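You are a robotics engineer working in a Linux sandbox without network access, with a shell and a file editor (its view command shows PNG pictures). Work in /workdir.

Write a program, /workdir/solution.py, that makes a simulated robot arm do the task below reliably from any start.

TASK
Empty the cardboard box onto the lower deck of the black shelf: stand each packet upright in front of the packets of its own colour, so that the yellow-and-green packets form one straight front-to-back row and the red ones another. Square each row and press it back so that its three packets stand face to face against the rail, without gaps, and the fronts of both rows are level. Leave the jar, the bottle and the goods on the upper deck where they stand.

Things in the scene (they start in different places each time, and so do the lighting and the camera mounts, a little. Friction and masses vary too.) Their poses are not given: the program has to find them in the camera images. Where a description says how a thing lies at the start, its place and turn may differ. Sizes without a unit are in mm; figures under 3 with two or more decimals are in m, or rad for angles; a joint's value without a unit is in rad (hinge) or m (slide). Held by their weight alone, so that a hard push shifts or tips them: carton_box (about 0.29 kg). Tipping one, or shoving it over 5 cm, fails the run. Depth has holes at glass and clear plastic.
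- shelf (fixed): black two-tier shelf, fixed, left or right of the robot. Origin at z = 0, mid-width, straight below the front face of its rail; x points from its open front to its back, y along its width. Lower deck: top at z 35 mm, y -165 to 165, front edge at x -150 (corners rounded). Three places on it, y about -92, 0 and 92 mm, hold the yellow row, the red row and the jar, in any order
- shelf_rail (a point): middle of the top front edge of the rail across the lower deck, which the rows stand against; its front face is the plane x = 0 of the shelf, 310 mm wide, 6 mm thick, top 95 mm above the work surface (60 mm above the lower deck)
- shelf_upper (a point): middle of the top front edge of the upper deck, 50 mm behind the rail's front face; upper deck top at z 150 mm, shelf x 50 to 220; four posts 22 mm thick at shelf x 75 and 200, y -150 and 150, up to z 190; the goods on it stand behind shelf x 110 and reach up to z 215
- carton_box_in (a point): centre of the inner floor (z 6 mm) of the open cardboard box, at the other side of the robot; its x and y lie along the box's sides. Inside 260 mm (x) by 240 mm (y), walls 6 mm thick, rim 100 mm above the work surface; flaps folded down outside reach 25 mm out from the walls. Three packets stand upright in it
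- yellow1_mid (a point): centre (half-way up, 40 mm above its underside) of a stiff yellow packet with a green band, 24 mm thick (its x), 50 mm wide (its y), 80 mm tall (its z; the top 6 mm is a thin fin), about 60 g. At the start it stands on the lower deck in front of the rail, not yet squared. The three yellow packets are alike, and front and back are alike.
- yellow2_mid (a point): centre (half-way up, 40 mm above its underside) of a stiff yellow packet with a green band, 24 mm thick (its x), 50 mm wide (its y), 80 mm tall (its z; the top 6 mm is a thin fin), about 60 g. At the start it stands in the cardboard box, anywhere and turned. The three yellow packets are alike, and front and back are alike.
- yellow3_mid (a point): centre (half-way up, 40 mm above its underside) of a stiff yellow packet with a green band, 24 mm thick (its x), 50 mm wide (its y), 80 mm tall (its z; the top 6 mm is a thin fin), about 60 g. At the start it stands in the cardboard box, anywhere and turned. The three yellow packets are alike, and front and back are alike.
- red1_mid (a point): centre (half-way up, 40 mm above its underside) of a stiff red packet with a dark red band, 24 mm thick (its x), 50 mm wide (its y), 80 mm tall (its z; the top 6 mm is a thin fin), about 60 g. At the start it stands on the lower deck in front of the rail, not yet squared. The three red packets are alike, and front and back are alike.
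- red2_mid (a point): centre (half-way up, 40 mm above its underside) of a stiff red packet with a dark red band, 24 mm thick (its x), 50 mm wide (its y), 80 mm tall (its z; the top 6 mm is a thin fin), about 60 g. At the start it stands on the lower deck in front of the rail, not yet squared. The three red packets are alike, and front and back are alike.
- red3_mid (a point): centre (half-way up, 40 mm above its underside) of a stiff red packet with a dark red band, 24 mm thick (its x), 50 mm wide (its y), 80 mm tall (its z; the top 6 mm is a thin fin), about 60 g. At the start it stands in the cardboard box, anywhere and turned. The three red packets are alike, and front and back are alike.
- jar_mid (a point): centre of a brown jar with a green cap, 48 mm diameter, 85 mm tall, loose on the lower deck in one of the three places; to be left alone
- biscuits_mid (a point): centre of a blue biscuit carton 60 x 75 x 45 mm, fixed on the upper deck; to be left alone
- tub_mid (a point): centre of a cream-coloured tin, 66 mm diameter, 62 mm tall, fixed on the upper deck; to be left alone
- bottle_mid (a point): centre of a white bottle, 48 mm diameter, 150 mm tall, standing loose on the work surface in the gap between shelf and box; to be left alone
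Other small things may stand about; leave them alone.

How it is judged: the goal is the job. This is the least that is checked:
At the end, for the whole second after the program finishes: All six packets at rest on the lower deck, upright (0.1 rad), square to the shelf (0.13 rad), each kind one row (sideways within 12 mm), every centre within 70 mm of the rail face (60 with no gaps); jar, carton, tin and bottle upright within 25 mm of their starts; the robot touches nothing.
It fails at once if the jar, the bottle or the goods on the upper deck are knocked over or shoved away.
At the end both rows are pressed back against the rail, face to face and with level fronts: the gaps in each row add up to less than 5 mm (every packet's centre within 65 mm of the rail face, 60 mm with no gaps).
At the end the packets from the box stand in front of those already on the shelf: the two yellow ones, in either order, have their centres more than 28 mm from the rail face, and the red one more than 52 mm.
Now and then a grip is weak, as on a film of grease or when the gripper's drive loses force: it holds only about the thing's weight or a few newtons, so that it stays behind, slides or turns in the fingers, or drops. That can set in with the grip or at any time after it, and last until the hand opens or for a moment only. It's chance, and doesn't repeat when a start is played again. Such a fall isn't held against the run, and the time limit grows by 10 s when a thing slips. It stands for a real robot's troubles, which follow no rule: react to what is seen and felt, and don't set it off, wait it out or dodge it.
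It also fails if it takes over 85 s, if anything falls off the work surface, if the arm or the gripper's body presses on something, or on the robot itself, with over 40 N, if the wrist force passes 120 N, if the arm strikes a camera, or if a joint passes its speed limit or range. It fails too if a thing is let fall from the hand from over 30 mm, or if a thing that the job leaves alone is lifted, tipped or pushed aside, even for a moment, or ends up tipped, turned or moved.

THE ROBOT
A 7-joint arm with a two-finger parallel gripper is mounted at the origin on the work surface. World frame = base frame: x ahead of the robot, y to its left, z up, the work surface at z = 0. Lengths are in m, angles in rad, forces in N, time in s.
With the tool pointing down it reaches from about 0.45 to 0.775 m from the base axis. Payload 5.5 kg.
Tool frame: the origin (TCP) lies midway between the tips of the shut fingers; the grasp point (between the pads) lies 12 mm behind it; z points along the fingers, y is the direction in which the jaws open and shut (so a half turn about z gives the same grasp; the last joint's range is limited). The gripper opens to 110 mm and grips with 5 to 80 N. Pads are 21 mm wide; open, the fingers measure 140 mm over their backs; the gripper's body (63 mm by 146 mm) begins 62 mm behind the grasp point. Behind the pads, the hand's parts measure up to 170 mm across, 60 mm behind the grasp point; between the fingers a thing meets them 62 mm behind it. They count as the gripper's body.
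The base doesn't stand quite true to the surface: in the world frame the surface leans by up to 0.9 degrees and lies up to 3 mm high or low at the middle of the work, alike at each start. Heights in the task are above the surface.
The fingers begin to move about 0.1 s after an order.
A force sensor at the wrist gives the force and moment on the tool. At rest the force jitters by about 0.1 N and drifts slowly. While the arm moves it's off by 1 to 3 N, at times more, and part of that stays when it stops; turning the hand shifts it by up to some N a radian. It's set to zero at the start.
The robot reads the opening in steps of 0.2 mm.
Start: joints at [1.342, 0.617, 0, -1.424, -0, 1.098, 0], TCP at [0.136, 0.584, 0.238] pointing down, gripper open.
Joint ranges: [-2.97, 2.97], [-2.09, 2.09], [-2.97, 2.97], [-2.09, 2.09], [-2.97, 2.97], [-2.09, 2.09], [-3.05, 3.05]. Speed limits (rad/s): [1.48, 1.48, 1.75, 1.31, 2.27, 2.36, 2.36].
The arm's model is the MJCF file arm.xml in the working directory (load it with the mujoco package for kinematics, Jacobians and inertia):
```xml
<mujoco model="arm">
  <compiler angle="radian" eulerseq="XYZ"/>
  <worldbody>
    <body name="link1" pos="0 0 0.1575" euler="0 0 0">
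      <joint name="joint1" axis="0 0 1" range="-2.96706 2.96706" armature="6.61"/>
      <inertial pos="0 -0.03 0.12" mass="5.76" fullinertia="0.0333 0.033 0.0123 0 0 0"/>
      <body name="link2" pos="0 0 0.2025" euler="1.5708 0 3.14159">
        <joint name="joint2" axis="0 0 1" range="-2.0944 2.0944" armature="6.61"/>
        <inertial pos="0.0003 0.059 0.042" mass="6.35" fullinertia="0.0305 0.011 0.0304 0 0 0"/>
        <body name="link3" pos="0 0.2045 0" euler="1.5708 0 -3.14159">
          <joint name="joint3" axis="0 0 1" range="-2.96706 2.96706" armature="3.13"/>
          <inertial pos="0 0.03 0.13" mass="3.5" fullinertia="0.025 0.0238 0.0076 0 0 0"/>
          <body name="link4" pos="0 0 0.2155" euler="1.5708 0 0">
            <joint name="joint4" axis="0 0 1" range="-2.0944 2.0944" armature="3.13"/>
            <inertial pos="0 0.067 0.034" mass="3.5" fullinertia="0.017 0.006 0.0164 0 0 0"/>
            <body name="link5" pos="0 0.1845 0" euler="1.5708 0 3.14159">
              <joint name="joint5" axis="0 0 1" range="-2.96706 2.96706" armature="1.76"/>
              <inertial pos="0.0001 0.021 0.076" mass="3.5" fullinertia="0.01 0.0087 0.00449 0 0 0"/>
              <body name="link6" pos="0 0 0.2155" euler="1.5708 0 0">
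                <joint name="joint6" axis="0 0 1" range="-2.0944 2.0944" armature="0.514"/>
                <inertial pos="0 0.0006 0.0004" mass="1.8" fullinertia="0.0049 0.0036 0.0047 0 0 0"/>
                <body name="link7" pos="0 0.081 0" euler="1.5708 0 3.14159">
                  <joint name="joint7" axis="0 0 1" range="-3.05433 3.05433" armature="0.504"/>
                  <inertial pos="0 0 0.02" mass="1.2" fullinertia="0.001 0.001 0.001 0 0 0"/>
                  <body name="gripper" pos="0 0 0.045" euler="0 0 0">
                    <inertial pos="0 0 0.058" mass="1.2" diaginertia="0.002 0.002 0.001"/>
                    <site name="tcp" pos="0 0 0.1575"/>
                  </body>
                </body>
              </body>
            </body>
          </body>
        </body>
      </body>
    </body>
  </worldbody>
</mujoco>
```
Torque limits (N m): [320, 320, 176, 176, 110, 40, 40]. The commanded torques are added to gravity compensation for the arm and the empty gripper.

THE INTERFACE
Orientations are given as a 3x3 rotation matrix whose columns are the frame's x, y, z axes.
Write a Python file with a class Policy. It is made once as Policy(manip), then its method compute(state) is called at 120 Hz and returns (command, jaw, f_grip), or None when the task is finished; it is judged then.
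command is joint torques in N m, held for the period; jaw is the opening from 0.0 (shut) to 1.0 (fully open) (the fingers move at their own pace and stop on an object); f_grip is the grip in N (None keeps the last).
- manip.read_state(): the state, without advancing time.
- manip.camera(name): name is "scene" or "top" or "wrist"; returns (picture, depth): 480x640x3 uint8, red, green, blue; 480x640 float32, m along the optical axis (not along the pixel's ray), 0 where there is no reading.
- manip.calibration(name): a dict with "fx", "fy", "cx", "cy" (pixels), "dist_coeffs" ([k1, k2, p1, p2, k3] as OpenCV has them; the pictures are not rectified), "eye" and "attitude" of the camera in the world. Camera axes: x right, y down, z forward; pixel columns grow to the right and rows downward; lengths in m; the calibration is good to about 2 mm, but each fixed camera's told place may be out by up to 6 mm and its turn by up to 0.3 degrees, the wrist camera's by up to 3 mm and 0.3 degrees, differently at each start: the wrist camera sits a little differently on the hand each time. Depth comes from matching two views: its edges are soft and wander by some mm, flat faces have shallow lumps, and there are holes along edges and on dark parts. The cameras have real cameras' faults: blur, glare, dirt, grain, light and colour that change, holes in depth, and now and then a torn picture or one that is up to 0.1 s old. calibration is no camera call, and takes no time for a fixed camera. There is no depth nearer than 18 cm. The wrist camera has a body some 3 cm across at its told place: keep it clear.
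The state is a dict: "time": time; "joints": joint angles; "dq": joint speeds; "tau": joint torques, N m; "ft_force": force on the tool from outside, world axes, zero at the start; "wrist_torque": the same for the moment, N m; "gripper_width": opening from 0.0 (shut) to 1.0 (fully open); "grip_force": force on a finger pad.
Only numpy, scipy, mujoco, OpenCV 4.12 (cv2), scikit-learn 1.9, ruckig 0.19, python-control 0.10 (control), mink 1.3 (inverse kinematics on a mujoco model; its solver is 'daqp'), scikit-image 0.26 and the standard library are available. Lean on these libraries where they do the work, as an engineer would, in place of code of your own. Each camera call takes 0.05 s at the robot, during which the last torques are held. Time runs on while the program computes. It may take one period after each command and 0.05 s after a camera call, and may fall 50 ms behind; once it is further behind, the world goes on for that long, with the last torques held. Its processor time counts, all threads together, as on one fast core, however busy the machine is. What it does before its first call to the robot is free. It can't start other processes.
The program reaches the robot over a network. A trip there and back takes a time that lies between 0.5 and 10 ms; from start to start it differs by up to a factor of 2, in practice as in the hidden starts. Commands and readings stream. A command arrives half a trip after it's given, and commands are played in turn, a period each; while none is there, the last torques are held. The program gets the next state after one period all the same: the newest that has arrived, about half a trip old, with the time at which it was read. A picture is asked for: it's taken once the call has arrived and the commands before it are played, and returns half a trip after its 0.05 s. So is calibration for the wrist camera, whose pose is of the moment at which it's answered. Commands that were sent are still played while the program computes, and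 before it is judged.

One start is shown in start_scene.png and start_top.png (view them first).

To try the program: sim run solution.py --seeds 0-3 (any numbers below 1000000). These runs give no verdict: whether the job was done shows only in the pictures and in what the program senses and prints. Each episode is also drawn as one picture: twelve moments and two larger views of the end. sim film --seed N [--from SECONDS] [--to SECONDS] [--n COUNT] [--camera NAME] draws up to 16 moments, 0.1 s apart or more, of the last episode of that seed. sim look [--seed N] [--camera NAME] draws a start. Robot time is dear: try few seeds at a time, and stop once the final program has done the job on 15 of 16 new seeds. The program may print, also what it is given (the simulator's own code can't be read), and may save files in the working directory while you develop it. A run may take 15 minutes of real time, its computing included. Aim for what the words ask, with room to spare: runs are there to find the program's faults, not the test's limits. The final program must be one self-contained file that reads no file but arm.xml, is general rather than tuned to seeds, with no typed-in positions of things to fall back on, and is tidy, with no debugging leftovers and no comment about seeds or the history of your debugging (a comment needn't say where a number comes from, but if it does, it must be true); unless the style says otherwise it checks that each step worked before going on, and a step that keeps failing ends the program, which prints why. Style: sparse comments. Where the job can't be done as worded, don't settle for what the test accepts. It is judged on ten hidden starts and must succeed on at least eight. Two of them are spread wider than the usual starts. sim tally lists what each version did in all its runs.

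View /workdir/start_scene.png

View /workdir/start_top.png

```bash
cd /workdir; ls -la; cat arm.xml; sim --help; sim run --help; sim film --help; sim look --help; nproc
```

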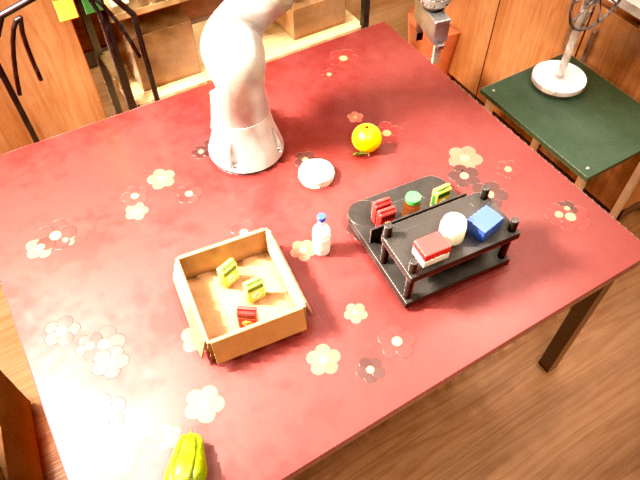

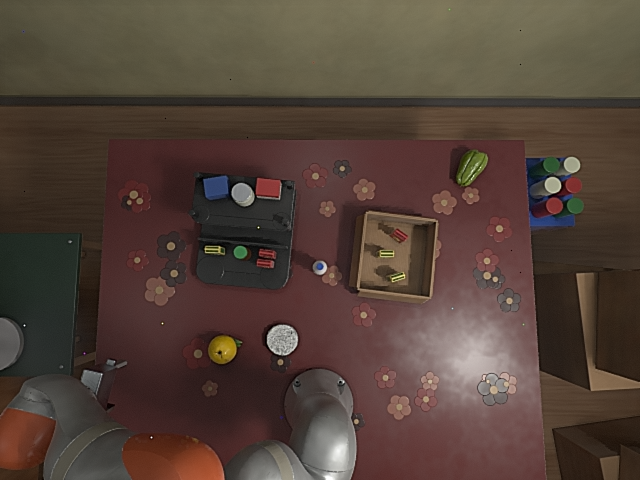

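```text
total 804
drwxr-xr-x  3 agent agent   4096 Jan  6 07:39 .
drwxr-xr-x 23 root  root    4096 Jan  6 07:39 ..
-rw-r--r--  1 agent agent   2241 Jan  1  1970 arm.xml
drwxr-xr-x  2 agent agent   4096 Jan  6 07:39 pics
-rw-r--r--  1 agent agent 444852 Jan  1  1970 start_scene.png
-rw-r--r--  1 agent agent 356483 Jan  1  1970 start_top.png
<mujoco model="arm">
  <compiler angle="radian" eulerseq="XYZ"/>
  <worldbody>
    <body name="link1" pos="0 0 0.1575" euler="0 0 0">
      <joint name="joint1" axis="0 0 1" range="-2.96706 2.96706" armature="6.61"/>
      <inertial pos="0 -0.03 0.12" mass="5.76" fullinertia="0.0333 0.033 0.0123 0 0 0"/>
      <body name="link2" pos="0 0 0.2025" euler="1.5708 0 3.14159">
        <joint name="joint2" axis="0 0 1" range="-2.0944 2.0944" armature="6.61"/>
        <inertial pos="0.0003 0.059 0.042" mass="6.35" fullinertia="0.0305 0.011 0.0304 0 0 0"/>
        <body name="link3" pos="0 0.2045 0" euler="1.5708 0 -3.14159">
          <joint name="joint3" axis="0 0 1" range="-2.96706 2.96706" armature="3.13"/>
          <inertial pos="0 0.03 0.13" mass="3.5" fullinertia="0.025 0.0238 0.0076 0 0 0"/>
          <body name="link4" pos="0 0 0.2155" euler="1.5708 0 0">
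            <joint name="joint4" axis="0 0 1" range="-2.0944 2.0944" armature="3.13"/>
            <inertial pos="0 0.067 0.034" mass="3.5" fullinertia="0.017 0.006 0.0164 0 0 0"/>
            <body name="link5" pos="0 0.1845 0" euler="1.5708 0 3.14159">
              <joint name="joint5" axis="0 0 1" range="-2.96706 2.96706" armature="1.76"/>
              <inertial pos="0.0001 0.021 0.076" mass="3.5" fullinertia="0.01 0.0087 0.00449 0 0 0"/>
              <body name="link6" pos="0 0 0.2155" euler="1.5708 0 0">
                <joint name="joint6" axis="0 0 1" range="-2.0944 2.0944" armature="0.514"/>
                <inertial pos="0 0.0006 0.0004" mass="1.8" fullinertia="0.0049 0.0036 0.0047 0 0 0"/>
                <body name="link7" pos="0 0.081 0" euler="1.5708 0 3.14159">
                  <joint name="joint7" axis="0 0 1" range="-3.05433 3.05433" armature="0.504"/>
                  <inertial pos="0 0 0.02" mass="1.2" fullinertia="0.001 0.001 0.001 0 0 0"/>
                  <body name="gripper" pos="0 0 0.045" euler="0 0 0">
                    <inertial pos="0 0 0.058" mass="1.2" diaginertia="0.002 0.002 0.001"/>
                    <site name="tcp" pos="0 0 0.1575"/>
                  </body>
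                </body>
              </body>
            </body>
          </body>
        </body>
      </body>
    </body>
  </worldbody>
</mujoco>usage: sim [-h] {run,look,film,tally} ...

positional arguments:
  {run,look,film,tally}

options:
  -h, --help            show this help message and exit
usage: sim run [-h] [--seeds SEEDS] [--film] program

positional arguments:
  program

options:
  -h, --help     show this help message and exit
  --seeds SEEDS
  --film
usage: sim film [-h] [--seed SEED] [--from START] [--to STOP] [--n N]
                [--camera CAMERA]

options:
  -h, --help       show this help message and exit
  --seed SEED
  --from START
  --to STOP
  --n N
  --camera CAMERA
usage: sim look [-h] [--seed SEED] [--camera CAMERA]

options:
  -h, --help       show this help message and exit
  --seed SEED
  --camera CAMERA
4
```

```bash
cd /workdir; for s in 1 2 3; do sim look --seed $s --camera top; sim look --seed $s --camera scene; done; sim look --seed 1 --camera wrist; ls pics
```

```text
picture: /workdir/pics/look_1.png
picture: /workdir/pics/look_2.png
picture: /workdir/pics/look_3.png
picture: /workdir/pics/look_4.png
picture: /workdir/pics/look_5.png
picture: /workdir/pics/look_6.png
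picture: /workdir/pics/look_7.png
look_1.png
look_2.png
look_3.png
look_4.png
look_5.png
look_6.png
look_7.png
```

```bash
cd /workdir; python -c "
import cv2,numpy as np
im=[cv2.imread(f'pics/look_{i}.png') for i in range(1,8)]
print([i.shape for i in im])
cv2.imwrite('m.png',np.vstack([np.hstack([im[0],im[2],im[4]]),np.hstack([im[1],im[3],im[5]])]))"
```

View /workdir/m.png

View /workdir/pics/look_7.png

```text
[(480, 640, 3), (480, 640, 3), (480, 640, 3), (480, 640, 3), (480, 640, 3), (480, 640, 3), (480, 640, 3)]
```

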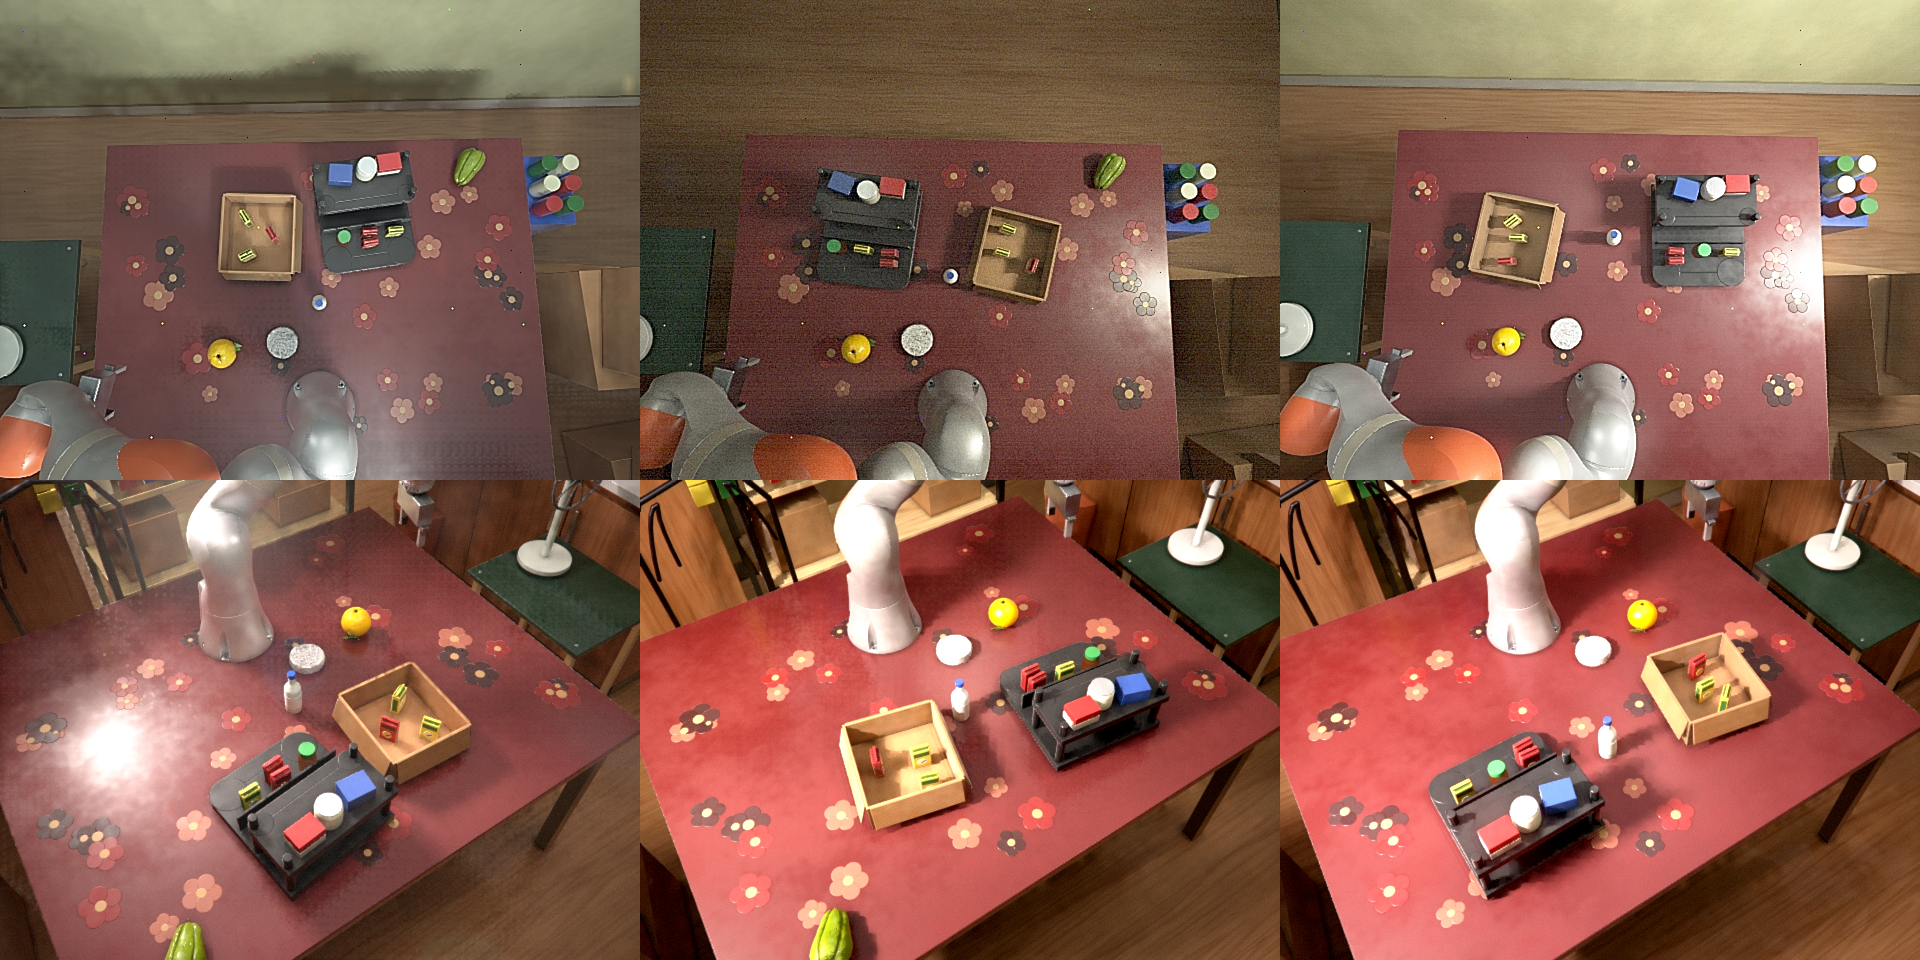

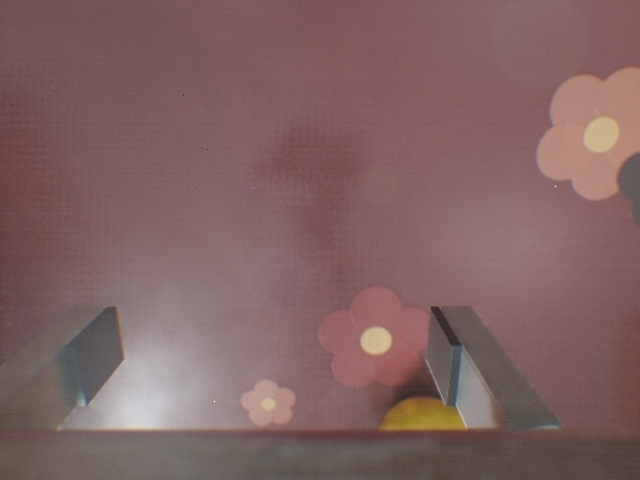

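```bash
mkdir -p /workdir/dev /workdir/data; cd /workdir; cat > dev/survey.py <<'EOF'
import numpy as np, mujoco, mink, pickle, time, os
from ruckig import Ruckig, InputParameter, OutputParameter, Result, Synchronization
from scipy.spatial.transform import Rotation
DT=1/120
def att(yaw,tilt=0.):
    return Rotation.from_euler('ZY',[yaw,np.pi+tilt]).as_matrix()
class Policy:
    def __init__(s,manip):
        s.manip=manip
        s.m=mujoco.MjModel.from_xml_path('arm.xml'); s.m.opt.gravity[:]=0; s.d=mujoco.MjData(s.m)
        s.cfg=mink.Configuration(s.m)
        s.task=mink.FrameTask('tcp','site',1.0,0.5)
        s.post=mink.PostureTask(s.m,cost=np.array([0,0,1,0,0,0,0.])*3e-3)
        s.post.set_target(np.zeros(7))
        s.lim=[mink.ConfigurationLimit(s.m)]
        s.st=manip.read_state()
        s.q=np.array(s.st['joints']); s.v=np.zeros(7); s.cfg.update(s.q)
        T=s.cfg.get_transform_frame_to_world('tcp','site'); R=T.rotation().as_matrix()
        print(R, T.translation())
        s.otg=Ruckig(5,DT); s.inp=InputParameter(5); s.out=OutputParameter(5)
        s.inp.current_position=[*T.translation(),np.arctan2(-R[0,1],R[1,1]),0]
        s.inp.target_position=s.inp.current_position
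        s.inp.max_velocity=[.45,.45,.35,1.3,1]; s.inp.max_acceleration=[1.5,1.5,1.5,4,3]; s.inp.max_jerk=[10,10,10,30,20]
        s.I=np.zeros(7); s.jaw=1.; s.log=[]; s.shots=[]; s.done=True
        s.gen=s.run()
    def move(s,*p):
        s.inp.target_position=list(p); s.done=False
        while not s.done: yield
    def wait(s,t):
        for _ in range(int(t/DT)): yield
    def shot(s,n):
        rgb,dep=s.manip.camera(n); s.shots.append(dict(name=n,rgb=rgb,dep=dep,cal=s.manip.calibration(n),q=s.st['joints'],t=s.st['time']))
    def run(s):
        for n in ['top','scene','wrist','top']:
            s.shot(n); yield from s.wait(.05)
        print(s.inp.current_position)
        for y in (.25,-.25):
            for z in (.28,.2):
                yield from s.move(.55,y,z,0,0)
                yield from s.wait(.4)
                s.shot('wrist')
            s.jaw=.3 if y>0 else 0
            yield from s.move(.55,y,.28,0,0)
        s.shot('scene')
        pickle.dump((s.log,s.shots),open('data/survey_%d.pkl'%len(os.listdir('data')),'wb'))
    def compute(s,st):
        s.st=st; t0=time.process_time()
        try: next(s.gen)
        except StopIteration: return None
        s.done=s.otg.update(s.inp,s.out)==Result.Finished; s.out.pass_to_input(s.inp)
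        p=np.array(s.out.new_position)
        s.task.set_target(mink.SE3.from_rotation_and_translation(mink.SO3.from_matrix(att(*p[3:])),p[:3]))
        v=mink.solve_ik(s.cfg,[s.task,s.post],DT,'daqp',1e-6,limits=s.lim)
        s.cfg.integrate_inplace(v,DT)
        a=(v-s.v)/DT; s.v=v; s.q=s.cfg.q.copy()
        s.d.qpos[:]=st['joints']; s.d.qvel[:]=v; mujoco.mj_forward(s.m,s.d)
        M=np.zeros((7,7)); mujoco.mj_fullM(s.m,M,s.d.qM) if hasattr(s.d,'qM') else mujoco.mj_fullM(s.m,s.d,M)
        e=s.q-v*2*DT-st['joints']; w=22
        s.I+=e*DT*4
        tau=M@(a+w*w*(e+s.I)+1.6*w*(v-a*1.5*DT-st['dq']))+s.d.qfrc_bias
        s.log.append(np.r_[st['time'],p,s.d.site_xpos[0],e,v,tau,st['ft_force'],st['gripper_width'],st['grip_force'],time.process_time()-t0,M@(a)+s.d.qfrc_bias,st['wrist_torque']])
        return tau,s.jaw,30.
EOF
python - <<'EOF'
import mujoco,mink; print(mujoco.__version__, mujoco.mj_fullM.__doc__)
import numpy as np
m=mujoco.MjModel.from_xml_path('arm.xml');d=mujoco.MjData(m);d.qpos[:]=[1.342, 0.617, 0, -1.424, -0, 1.098, 0];mujoco.mj_forward(m,d);print(d.site_xmat.reshape(3,3),hasattr(d,'qM'))
EOF
```

```text
3.10.0 mj_fullM(m: mujoco._structs.MjModel, d: mujoco._structs.MjData, dst: typing.Annotated[numpy.typing.NDArray[numpy.float64], "[m, n]", "flags.writeable", "flags.c_contiguous"]) -> None

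Convert sparse inertia matrix into full (i.e. dense) matrix.

[[-2.26804982e-01 -9.73940017e-01  5.85503745e-04]
 [-9.73936750e-01  2.26805738e-01  2.52294955e-03]
 [-2.58999713e-03  1.97391162e-06 -9.99996646e-01]] True
```

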